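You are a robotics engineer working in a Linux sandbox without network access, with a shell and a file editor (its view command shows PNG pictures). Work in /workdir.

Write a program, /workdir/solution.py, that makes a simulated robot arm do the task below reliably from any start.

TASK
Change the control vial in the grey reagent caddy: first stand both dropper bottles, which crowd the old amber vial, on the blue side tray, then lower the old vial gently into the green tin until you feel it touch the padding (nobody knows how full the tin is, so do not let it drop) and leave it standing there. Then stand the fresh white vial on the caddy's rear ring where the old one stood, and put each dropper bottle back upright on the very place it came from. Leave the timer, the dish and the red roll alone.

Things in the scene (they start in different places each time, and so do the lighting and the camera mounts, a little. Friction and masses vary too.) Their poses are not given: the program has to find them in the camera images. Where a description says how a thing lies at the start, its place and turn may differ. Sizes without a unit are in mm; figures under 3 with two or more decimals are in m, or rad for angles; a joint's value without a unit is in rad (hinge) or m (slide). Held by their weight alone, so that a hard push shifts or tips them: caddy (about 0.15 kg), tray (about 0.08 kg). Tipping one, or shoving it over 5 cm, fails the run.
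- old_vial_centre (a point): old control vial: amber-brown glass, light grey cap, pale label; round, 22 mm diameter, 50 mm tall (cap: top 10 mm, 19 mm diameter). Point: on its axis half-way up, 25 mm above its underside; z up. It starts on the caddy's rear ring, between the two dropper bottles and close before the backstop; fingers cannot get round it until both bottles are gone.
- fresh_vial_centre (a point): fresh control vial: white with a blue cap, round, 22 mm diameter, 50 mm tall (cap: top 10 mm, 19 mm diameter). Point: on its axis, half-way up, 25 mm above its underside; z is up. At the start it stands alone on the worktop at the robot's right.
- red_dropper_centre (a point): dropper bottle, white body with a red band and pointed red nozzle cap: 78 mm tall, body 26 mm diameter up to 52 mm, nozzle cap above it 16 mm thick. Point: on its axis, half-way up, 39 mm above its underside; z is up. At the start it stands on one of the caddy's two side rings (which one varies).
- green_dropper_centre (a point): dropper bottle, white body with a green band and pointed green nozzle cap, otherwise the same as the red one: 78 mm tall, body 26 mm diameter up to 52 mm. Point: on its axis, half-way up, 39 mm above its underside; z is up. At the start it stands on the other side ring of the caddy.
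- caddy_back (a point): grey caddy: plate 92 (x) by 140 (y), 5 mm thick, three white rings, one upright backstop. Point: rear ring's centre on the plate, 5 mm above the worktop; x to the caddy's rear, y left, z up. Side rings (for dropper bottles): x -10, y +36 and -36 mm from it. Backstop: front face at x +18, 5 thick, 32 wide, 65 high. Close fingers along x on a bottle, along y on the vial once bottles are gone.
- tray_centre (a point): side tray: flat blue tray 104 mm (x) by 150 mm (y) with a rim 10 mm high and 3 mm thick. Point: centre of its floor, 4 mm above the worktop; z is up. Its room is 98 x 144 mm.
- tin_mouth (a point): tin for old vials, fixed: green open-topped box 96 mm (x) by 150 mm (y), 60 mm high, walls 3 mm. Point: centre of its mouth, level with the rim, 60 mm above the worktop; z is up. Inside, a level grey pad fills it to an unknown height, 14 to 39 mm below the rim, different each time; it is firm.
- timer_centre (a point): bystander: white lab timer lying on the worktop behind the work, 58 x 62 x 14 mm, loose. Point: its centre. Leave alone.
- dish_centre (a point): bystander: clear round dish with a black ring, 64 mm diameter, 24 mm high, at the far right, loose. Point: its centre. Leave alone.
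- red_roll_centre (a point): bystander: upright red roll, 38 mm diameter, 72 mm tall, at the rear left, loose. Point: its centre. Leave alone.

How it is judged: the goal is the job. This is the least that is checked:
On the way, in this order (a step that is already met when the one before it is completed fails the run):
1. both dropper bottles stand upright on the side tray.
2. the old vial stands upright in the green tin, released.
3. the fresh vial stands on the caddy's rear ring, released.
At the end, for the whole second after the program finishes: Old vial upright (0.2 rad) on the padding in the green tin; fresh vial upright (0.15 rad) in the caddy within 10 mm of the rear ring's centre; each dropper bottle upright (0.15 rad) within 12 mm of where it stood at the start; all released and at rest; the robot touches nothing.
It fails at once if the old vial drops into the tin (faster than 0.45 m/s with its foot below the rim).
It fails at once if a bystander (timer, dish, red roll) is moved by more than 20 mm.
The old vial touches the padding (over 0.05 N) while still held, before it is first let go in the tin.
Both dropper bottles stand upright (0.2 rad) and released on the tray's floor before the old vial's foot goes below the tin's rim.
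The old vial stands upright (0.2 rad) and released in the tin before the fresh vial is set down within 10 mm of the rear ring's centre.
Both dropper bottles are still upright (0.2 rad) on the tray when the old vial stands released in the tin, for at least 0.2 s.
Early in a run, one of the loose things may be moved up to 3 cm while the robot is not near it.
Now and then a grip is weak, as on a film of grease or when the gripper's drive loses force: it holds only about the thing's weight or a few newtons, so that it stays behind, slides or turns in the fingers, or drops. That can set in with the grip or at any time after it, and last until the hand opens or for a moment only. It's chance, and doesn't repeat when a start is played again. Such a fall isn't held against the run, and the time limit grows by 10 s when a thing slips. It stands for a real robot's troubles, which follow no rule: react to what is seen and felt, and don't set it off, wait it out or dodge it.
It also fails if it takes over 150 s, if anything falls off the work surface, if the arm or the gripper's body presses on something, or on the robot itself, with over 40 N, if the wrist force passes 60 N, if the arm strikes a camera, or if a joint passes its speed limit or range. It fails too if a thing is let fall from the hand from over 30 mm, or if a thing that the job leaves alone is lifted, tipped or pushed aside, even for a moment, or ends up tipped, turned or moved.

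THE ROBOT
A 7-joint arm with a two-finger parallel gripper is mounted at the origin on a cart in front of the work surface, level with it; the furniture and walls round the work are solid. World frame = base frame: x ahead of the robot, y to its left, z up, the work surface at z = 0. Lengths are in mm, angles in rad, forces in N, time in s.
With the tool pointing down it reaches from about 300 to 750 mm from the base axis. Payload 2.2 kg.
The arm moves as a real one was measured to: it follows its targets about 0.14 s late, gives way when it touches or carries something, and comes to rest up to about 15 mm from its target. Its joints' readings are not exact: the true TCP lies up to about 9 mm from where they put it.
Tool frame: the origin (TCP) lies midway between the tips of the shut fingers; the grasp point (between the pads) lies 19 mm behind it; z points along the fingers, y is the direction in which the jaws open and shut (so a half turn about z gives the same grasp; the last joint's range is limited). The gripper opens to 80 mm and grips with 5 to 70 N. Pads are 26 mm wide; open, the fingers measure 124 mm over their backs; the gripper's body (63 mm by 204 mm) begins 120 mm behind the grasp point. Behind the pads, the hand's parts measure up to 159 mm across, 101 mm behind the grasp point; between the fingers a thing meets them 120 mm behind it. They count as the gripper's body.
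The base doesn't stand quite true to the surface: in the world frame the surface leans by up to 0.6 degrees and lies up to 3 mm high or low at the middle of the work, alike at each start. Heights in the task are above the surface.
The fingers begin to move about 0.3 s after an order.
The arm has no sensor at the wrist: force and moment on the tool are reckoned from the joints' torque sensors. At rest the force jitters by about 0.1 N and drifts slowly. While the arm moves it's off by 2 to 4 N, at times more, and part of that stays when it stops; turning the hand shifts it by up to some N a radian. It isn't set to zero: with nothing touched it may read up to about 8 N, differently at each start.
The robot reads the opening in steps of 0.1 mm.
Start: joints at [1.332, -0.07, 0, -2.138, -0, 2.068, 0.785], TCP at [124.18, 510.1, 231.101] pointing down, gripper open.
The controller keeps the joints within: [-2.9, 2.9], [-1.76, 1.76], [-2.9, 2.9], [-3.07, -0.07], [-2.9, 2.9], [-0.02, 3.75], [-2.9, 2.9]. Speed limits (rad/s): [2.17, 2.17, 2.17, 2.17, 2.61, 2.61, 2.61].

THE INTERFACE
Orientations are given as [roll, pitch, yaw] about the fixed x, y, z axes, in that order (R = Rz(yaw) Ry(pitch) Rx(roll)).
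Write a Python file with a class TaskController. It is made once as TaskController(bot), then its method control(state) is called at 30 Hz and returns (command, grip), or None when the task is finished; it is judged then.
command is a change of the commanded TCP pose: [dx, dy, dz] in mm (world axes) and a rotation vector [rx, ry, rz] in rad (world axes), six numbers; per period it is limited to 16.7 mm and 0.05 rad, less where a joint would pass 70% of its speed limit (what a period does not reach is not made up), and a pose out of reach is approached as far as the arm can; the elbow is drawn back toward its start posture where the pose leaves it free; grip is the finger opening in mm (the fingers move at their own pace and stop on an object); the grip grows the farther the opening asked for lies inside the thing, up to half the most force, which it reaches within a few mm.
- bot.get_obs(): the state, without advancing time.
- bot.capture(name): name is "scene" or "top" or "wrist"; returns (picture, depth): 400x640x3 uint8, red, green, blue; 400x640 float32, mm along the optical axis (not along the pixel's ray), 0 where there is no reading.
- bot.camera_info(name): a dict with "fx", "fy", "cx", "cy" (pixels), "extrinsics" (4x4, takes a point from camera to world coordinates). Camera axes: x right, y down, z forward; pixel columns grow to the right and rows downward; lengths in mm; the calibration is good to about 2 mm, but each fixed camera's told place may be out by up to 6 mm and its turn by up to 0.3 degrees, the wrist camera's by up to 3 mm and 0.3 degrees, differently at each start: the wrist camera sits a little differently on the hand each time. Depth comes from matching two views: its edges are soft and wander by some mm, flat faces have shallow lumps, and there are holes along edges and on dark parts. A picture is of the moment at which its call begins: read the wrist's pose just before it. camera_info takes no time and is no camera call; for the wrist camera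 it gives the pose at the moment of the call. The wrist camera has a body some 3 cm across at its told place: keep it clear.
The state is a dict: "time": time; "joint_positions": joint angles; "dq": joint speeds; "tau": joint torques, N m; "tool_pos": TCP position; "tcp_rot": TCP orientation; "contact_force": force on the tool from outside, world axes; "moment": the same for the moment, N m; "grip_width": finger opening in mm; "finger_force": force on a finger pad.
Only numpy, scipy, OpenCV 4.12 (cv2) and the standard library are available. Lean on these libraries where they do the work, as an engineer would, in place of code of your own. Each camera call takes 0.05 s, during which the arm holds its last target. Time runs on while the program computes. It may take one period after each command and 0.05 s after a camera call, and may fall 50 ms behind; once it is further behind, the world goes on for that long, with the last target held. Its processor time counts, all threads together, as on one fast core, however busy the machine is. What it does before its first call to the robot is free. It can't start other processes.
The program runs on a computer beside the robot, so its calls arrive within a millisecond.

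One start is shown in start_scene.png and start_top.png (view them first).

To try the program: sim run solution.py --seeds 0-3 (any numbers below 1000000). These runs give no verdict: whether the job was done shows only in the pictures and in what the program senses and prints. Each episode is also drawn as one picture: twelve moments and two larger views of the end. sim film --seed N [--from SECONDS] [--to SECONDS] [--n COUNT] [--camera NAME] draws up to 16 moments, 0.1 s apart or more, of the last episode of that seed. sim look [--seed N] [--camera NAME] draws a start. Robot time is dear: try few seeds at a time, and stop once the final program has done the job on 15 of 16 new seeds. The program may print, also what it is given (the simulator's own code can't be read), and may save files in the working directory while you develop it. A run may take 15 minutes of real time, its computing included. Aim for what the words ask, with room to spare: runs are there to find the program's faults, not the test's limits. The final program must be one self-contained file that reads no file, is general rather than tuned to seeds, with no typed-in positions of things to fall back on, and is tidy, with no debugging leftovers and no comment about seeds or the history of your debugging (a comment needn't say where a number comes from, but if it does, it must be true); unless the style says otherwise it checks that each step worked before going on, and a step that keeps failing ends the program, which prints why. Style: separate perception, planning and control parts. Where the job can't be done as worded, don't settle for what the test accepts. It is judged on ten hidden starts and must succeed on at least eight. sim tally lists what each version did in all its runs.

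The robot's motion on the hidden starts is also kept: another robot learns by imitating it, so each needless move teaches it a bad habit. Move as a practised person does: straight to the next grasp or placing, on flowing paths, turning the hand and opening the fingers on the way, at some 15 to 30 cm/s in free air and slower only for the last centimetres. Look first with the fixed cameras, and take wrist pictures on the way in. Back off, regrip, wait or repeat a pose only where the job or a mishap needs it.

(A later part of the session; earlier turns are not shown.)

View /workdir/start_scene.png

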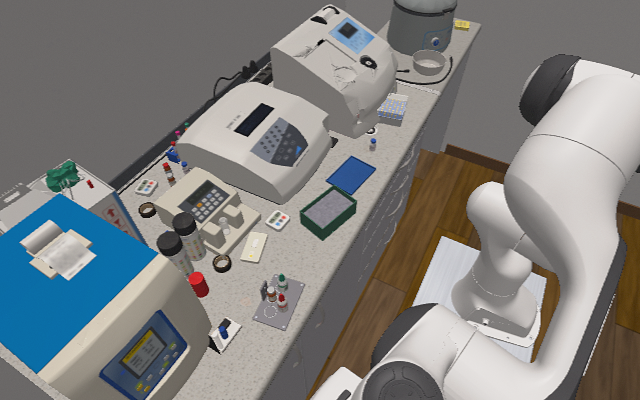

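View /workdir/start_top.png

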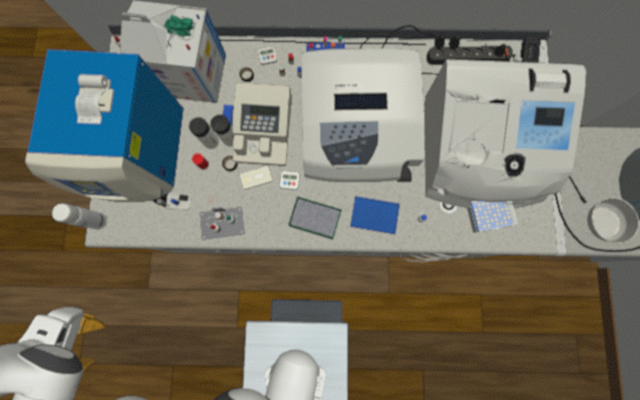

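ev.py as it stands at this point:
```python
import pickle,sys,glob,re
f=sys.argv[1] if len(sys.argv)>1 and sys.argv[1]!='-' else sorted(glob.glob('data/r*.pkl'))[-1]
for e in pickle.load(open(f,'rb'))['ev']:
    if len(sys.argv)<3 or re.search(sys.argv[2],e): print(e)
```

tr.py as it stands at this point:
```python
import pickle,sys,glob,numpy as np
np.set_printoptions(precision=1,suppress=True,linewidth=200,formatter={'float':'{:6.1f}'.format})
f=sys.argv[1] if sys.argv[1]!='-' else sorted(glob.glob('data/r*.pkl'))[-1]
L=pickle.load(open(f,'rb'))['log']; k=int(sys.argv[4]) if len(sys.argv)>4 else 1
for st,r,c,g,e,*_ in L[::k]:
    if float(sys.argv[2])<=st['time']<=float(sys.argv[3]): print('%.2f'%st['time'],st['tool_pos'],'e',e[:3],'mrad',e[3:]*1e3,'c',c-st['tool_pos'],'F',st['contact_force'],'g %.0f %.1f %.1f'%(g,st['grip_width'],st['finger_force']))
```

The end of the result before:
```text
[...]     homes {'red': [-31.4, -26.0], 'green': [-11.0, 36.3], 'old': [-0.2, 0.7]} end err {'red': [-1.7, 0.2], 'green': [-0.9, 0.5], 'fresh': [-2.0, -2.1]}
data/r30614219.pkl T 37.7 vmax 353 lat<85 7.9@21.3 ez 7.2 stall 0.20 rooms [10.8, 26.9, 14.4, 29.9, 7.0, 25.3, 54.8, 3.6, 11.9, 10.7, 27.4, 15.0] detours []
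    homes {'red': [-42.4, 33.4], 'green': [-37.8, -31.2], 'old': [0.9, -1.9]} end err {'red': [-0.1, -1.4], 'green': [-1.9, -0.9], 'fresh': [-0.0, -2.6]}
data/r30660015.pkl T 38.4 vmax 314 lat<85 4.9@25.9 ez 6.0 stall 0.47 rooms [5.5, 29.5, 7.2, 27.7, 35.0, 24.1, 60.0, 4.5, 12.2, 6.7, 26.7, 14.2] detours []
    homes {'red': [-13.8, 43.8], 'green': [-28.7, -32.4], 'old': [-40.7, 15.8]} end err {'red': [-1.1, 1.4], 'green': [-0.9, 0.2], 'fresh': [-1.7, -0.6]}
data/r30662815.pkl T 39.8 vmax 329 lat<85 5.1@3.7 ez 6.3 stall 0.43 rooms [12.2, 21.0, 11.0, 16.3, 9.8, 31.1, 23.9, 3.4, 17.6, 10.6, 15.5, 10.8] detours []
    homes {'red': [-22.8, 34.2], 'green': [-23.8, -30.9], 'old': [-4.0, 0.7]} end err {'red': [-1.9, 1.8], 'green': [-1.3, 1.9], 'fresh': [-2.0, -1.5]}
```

```bash
cd /workdir; python3 ev.py data/r30600141.pkl 'red' | head -5; python3 - <<'E'
import pickle,glob,numpy as np
for f in sorted(glob.glob('data/r*.pkl')):
    D=pickle.load(open(f,'rb'));L=D['log']
    w=[(round(l[0]['time'],2),round(l[0]['finger_force'],1),l[0]['grip_width']) for l in L if l[3]<18 and l[0]['grip_width']<27 and l[0]['finger_force']<30]
    print(f,len(w),[x for x in w if x[1]>0][:8])
    n=[e for e in D['ev'] if 'find_in_hand' in e]
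    import re
    d=[]
    for e in n:
        m=re.findall(r'\[(.*?)\] ax (\S+)',e)
        if len(m)==2: d.append(np.r_[np.array(m[0][0].split(),float)-np.array(m[1][0].split(),float),float(m[0][1])-float(m[1][1])])
        else: print(e)
    if d: print('   ',np.min(d,0).round(2),np.max(d,0).round(2))
E
python3 tr.py data/r30614219.pkl 20.6 22; python3 ev.py data/r30614219.pkl | awk '$1>19.5 && $1<22'; ls pics
```

```text
1.72 find_standing #2 0ms red bottle NONE
2.00 find_standing #3 8ms red bottle NONE
2.18 find_standing #4 11ms red bottle [476.7 217.7   8.7] ax 0.00 0.00 1.00 d=[ 6.8  6.5 -0.2] loc=[-32.5 -22.7   4.8]
3.73 find_in_hand #5 17ms red bottle [-0.4  0.  18.8] ax -0.01 0.00 -1.00 | red bottle [-1.1  0.  18.7] ax -0.00 0.00 -1.00
4.18 find_in_hand #6 7ms red bottle [-0.7  0.  18.8] ax -0.01 0.00 -1.00 | red bottle [-1.1  0.  18.7] ax -0.00 0.00 -1.00
data/r29782841.pkl 10 [(17.47, 0.2, 22.321), (17.5, 26.2, 19.089000000000002), (26.02, 0.1, 25.553), (26.08, 26.0, 19.089000000000002)]
    [ 0.5   0.   -0.5  -0.03] [ 2.    0.    0.4  -0.01]
data/r30096750.pkl 33 [(3.82, 0.1, 26.26), (9.13, 0.1, 26.26), (14.82, 0.2, 22.321), (14.85, 26.2, 19.089000000000002), (16.6, 19.5, 18.281), (16.63, 6.2, 19.998), (16.72, 3.5, 20.705000000000002), (16.75, 3.4, 20.705000000000002)]
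data/r30110405.pkl 72 [(3.76, 0.1, 26.26), (17.26, 28.0, 19.089000000000002), (17.46, 28.3, 17.978), (17.49, 26.2, 18.180000000000003), (17.52, 25.7, 18.180000000000003), (17.56, 25.6, 18.180000000000003), (17.59, 25.5, 18.180000000000003), (17.68, 25.5, 18.180000000000003)]
data/r30217338.pkl 125 [(14.93, 0.1, 26.26), (20.98, 26.2, 19.089000000000002), (27.23, 0.1, 25.553), (27.3, 27.2, 19.089000000000002), (27.47, 26.2, 17.978), (27.5, 8.0, 19.695), (27.53, 4.1, 20.604), (27.57, 3.4, 20.705000000000002)]
data/r30497737.pkl 10 [(3.77, 0.2, 26.26), (10.0, 0.2, 26.26), (15.98, 26.0, 19.089000000000002), (22.43, 24.6, 19.089000000000002)]
    [ 0.5   0.   -0.5  -0.04] [2.3  0.   0.9  0.01]
data/r30598040.pkl 10 [(4.0, 0.2, 26.26), (9.13, 0.3, 26.26), (15.13, 27.6, 19.089000000000002), (21.37, 0.1, 22.321), (21.4, 28.9, 19.089000000000002), (31.98, 0.3, 26.26)]
    [ 0.2   0.   -0.7  -0.04] [ 2.3   0.    0.4  -0.01]
data/r30600141.pkl 10 [(3.33, 0.1, 26.26), (8.68, 0.1, 26.26), (14.6, 0.2, 22.321), (14.63, 24.0, 19.089000000000002), (20.58, 0.2, 22.321), (20.62, 24.8, 19.089000000000002)]
    [ 0.1   0.   -1.   -0.04] [ 2.2  0.   0.6 -0. ]
data/r30600291.pkl 10 [(4.2, 0.2, 26.26), (9.82, 0.1, 26.26), (15.85, 0.2, 22.321), (15.88, 26.3, 19.089000000000002), (21.18, 27.1, 19.089000000000002), (32.88, 0.1, 26.26)]
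    [ 0.3   0.   -0.6  -0.04] [ 2.1  0.   0.6 -0. ]
data/r30614219.pkl 101 [(3.76, 0.2, 26.26), (9.11, 0.2, 26.26), (15.38, 25.5, 19.089000000000002), (22.04, 0.1, 22.321), (22.07, 26.1, 19.089000000000002), (22.24, 27.4, 17.877), (22.27, 18.2, 18.584), (22.31, 16.5, 18.786)]
    [ 0.    0.   -0.7  -0.04] [2.  0.  2.2 0. ]
data/r30660015.pkl 10 [(4.89, 0.1, 26.26), (10.03, 0.2, 26.26), (15.62, 0.3, 22.321), (15.66, 24.3, 19.089000000000002), (23.26, 0.1, 22.321), (23.29, 25.9, 19.089000000000002), (28.04, 0.2, 26.26), (34.08, 0.1, 26.26)]
    [ 0.3   0.   -1.4  -0.03] [2.4  0.   0.7  0.01]
data/r30662815.pkl 10 [(4.35, 0.2, 26.26), (10.4, 0.1, 26.26), (16.78, 0.1, 22.321), (16.82, 24.7, 19.089000000000002), (22.55, 0.1, 22.321), (22.58, 25.0, 19.089000000000002), (35.15, 0.1, 26.26)]
    [ 0.3   0.   -1.   -0.04] [ 2.2   0.    0.3  -0.01]
20.61 [ 459.5 -268.4  115.1] e [  -0.3   -0.1   -1.3] mrad [   3.5    8.3    2.0] c [   4.1  -50.9   -4.1] F [  -3.2   -0.0   -1.9] g 34 34.0 0.0
20.64 [ 459.1 -277.5  115.1] e [  -0.4   -0.0   -1.3] mrad [   3.6    7.9    1.9] c [   3.8  -57.6   -4.0] F [  -2.4   -1.2   -2.1] g 38 34.0 0.0
20.73 [ 457.6 -300.5  114.7] e [  -0.0    0.7   -1.0] mrad [   3.6    6.3    1.5] c [   9.5  -36.6   -2.6] F [  -3.3   -2.2   -1.4] g 38 34.0 0.0
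20.76 [ 456.9 -309.6  114.5] e [   0.5    1.7   -0.8] mrad [   3.9    5.4    1.9] c [  13.3  -26.9   -2.0] F [  -2.9   -1.4   -0.6] g 38 34.0 0.0
20.79 [ 456.3 -317.9  114.2] e [   1.1    2.6   -0.5] mrad [   4.0    4.5    2.4] c [  16.2  -21.5   -1.3] F [  -3.7   -2.4   -3.0] g 38 34.0 0.0
20.82 [ 456.2 -324.8  113.9] e [   1.6    3.0   -0.3] mrad [   3.9    3.6    3.0] c [  17.2  -20.1   -1.1] F [  -4.5   -3.3   -1.2] g 38 34.0 0.0
20.86 [ 456.6 -330.6  113.7] e [   1.8    3.0   -0.0] mrad [   3.8    2.5    3.8] c [  15.8  -30.1   -1.8] F [  -3.4   -3.3   -3.2] g 38 34.0 0.0
20.94 [ 459.4 -341.6  113.6] e [   0.9    0.7   -0.0] mrad [   3.8   -0.4    5.6] c [   9.8  -34.0   -6.3] F [  -3.3   -1.1   -2.5] g 38 34.0 0.0
20.98 [ 460.8 -346.0  113.7] e [   0.0   -1.0   -0.4] mrad [   4.1   -1.5    6.4] c [   5.2  -44.3  -11.9] F [  -1.6   -0.8   -2.4] g 38 35.1 0.0
21.01 [ 462.0 -350.6  113.5] e [  -0.9   -3.2   -1.1] mrad [   5.0   -2.6    6.5] c [   1.5  -54.1  -18.3] F [  -1.9    1.4   -1.0] g 38 36.6 0.0
21.04 [ 462.8 -356.1  113.0] e [  -1.7   -5.3   -2.0] mrad [   6.3   -3.2    5.9] c [  -1.2  -62.1  -26.3] F [  -2.7    2.3   -2.1] g 38 37.3 0.0
21.07 [ 463.2 -363.0  111.9] e [  -2.5   -6.6   -3.1] mrad [   7.9   -2.7    4.4] c [  -2.5  -65.8  -37.1] F [  -1.0    1.4   -0.9] g 38 37.7 0.0
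21.11 [ 462.9 -371.1  109.9] e [  -2.6   -6.6   -4.2] mrad [   8.7   -1.8    2.3] c [  -0.4  -61.0  -48.6] F [  -1.7    1.5    1.1] g 38 37.9 0.0
21.14 [ 461.9 -380.3  106.8] e [  -2.0   -5.2   -5.1] mrad [   8.2   -0.7   -0.1] c [   4.1  -49.0  -55.2] F [  -1.7   -0.7    1.0] g 38 37.9 0.0
21.18 [ 460.6 -390.2  102.2] e [  -1.1   -2.3   -5.5] mrad [   7.6    1.5   -2.1] c [   8.0  -32.5  -58.7] F [  -2.9   -0.9    0.8] g 38 38.0 0.0
21.21 [ 459.4 -400.0   95.8] e [  -0.2    1.4   -5.0] mrad [   7.9    4.4   -3.1] c [  11.0  -16.0  -57.8] F [  -2.1   -4.1    1.2] g 38 38.0 0.0
21.24 [ 458.1 -408.7   87.8] e [   0.8    4.8   -3.6] mrad [   8.8    6.5   -3.0] c [  13.9   -3.2  -52.9] F [  -2.4   -3.5   -1.1] g 38 38.0 0.0
21.27 [ 457.0 -415.2   78.4] e [   1.7    7.0   -1.3] mrad [   9.9    7.1   -2.1] c [  16.3    4.0  -44.1] F [  -3.5   -4.7   -0.6] g 38 38.0 0.0
21.31 [ 456.1 -419.0   68.2] e [   2.4    7.5    1.5] mrad [  10.6    5.9   -0.6] c [  17.7    5.3  -33.6] F [  -3.2   -3.1   -1.9] g 38 38.0 0.0
21.34 [ 455.7 -420.5   57.9] e [   2.7    6.4    4.2] mrad [  10.6    3.0    0.8] c [  17.6    2.0  -23.4] F [  -4.0   -4.3   -1.8] g 38 38.0 0.0
21.38 [ 455.8 -420.1   48.4] e [   2.4    4.3    6.2] mrad [   9.6   -0.6    0.2] c [  15.3   -3.2  -15.3] F [  -3.2   -2.7   -3.6] g 38 38.0 0.0
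21.41 [ 456.6 -418.7   40.2] e [   1.6    1.9    7.2] mrad [   7.8   -4.1   -2.0] c [  11.0   -8.2  -10.2] F [  -3.1   -1.3   -5.4] g 38 38.0 0.0
21.44 [ 457.8 -417.1   33.5] e [   0.4   -0.1    7.1] mrad [   5.7   -6.9   -4.4] c [   5.8  -11.3   -7.9] F [  -3.1   -1.6   -3.3] g 38 38.0 0.0
21.48 [ 459.0 -416.1   28.5] e [  -0.9   -1.4    6.2] mrad [   3.4   -8.8   -5.9] c [   1.7  -12.2   -6.6] F [  -1.5   -1.3   -1.6] g 38 38.0 0.0
21.51 [ 459.9 -415.7   24.7] e [  -1.7   -1.7    4.9] mrad [   1.4   -9.9   -5.9] c [  -0.2  -10.5   -5.3] F [  -2.1   -0.3   -2.4] g 38 38.0 0.0
21.54 [ 460.1 -416.0   21.8] e [  -1.9   -1.4    3.6] mrad [  -0.3  -10.5   -4.4] c [   0.3   -7.3   -3.5] F [  -2.0   -0.6   -2.7] g 6 38.0 0.0
21.57 [ 459.6 -416.7   19.5] e [  -1.4   -0.7    2.6] mrad [  -1.9  -10.8   -2.0] c [   2.6   -3.7   -1.0] F [  -2.3   -2.0   -2.3] g 6 38.0 0.0
21.61 [ 458.6 -417.5   17.6] e [  -0.4    0.0    2.1] mrad [  -3.4  -11.2    0.5] c [   5.8   -1.2    1.6] F [  -2.5   -2.9   -1.9] g 6 38.0 0.0
21.64 [ 457.4 -418.0   16.3] e [   0.7    0.5    1.8] mrad [  -5.5  -11.6    3.0] c [   8.4   -0.5    4.0] F [  -3.1   -3.2   -1.8] g 6 38.0 0.0
21.68 [ 456.7 -418.2   15.5] e [   1.5    0.8    1.8] mrad [  -7.5  -11.5    4.9] c [   9.2   -0.9    6.0] F [  -2.6   -1.7   -1.3] g 6 38.0 0.0
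21.71 [ 456.5 -418.2   15.2] e [   1.6    0.7    1.7] mrad [  -9.1  -10.7    5.9] c [   8.2   -2.1    6.6] F [  -3.2   -1.5   -1.1] g 6 38.0 0.0
21.74 [ 457.0 -418.1   15.2] e [   1.2    0.6    1.6] mrad [ -10.0   -9.4    6.0] c [   5.4   -2.6    5.8] F [  -3.0   -1.3   -1.7] g 6 38.0 0.0
21.77 [ 457.8 -417.9   15.5] e [   0.4    0.5    1.3] mrad [ -10.5   -7.9    5.6] c [   2.4   -3.1    5.0] F [  -2.7   -2.1   -1.6] g 6 38.0 0.0
21.81 [ 458.6 -417.7   15.7] e [  -0.5    0.3    1.1] mrad [ -10.8   -6.6    4.9] c [   0.0   -3.7    4.6] F [  -1.9   -1.9   -1.3] g 6 38.0 0.0
21.84 [ 459.3 -417.5   15.9] e [  -1.1    0.0    0.9] mrad [ -11.0   -5.6    4.4] c [  -1.2   -4.4    4.8] F [  -2.0   -2.7   -2.5] g 6 38.0 0.0
21.88 [ 459.6 -417.3   15.8] e [  -1.5   -0.1    1.0] mrad [ -11.2   -4.8    4.1] c [  -1.6   -4.6    5.7] F [  -2.2   -3.3   -2.7] g 6 36.9 0.0
21.91 [ 459.8 -417.2   15.8] e [  -1.6   -0.2    1.1] mrad [ -11.7   -4.3    4.2] c [  -1.7   -4.7    6.2] F [  -2.2   -3.5   -2.5] g 6 34.6 0.0
21.94 [ 459.9 -417.3   15.7] e [  -1.7   -0.1    1.1] mrad [ -12.0   -3.5    4.6] c [  -2.0   -3.9    6.6] F [  -1.9   -4.0   -2.2] g 6 31.8 0.0
21.98 [ 459.8 -417.5   15.6] e [  -1.7    0.1    1.2] mrad [ -12.2   -2.8    5.2] c [  -2.1   -3.1    7.0] F [  -2.2   -3.8   -2.4] g 6 28.8 0.0
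20.68 find_standing #22 11ms fresh vial [ 458.3 -417.1    0.2] ax 0.00 0.00 1.00 d=[ 8.5 24.7 -2.5] loc=[  81.  -500.7   -0.8]
20.68 find_clutter #22 3ms 26
20.68 grasp 11ms [ 458.3 -417.1   17.2] yaw -0.12 pitch 0.00 room 55.1
20.89 find_standing #23 7ms fresh vial [ 458.2 -417.4   -0.2] ax 0.00 0.00 1.00 d=[-0.1 -0.3 -0.4] loc=[  81.  -501.    -1.2]
20.89 find_clutter #23 3ms 20
20.89 grasp 12ms [ 458.2 -417.4   16.8] yaw -0.12 pitch 0.00 room 54.8
20.89 descent 3ms delay 0.01 before arrival 0.60
film_20_0.png
film_21_0.png
film_24_1.png
film_24_2.png
film_24_3.png
film_25_1.png
film_31_2.png
film_31_3.png
film_31_4.png
film_31_5.png
film_31_6.png
film_31_7.png
part_0_1.png
part_1_1.png
part_2_1.png
```

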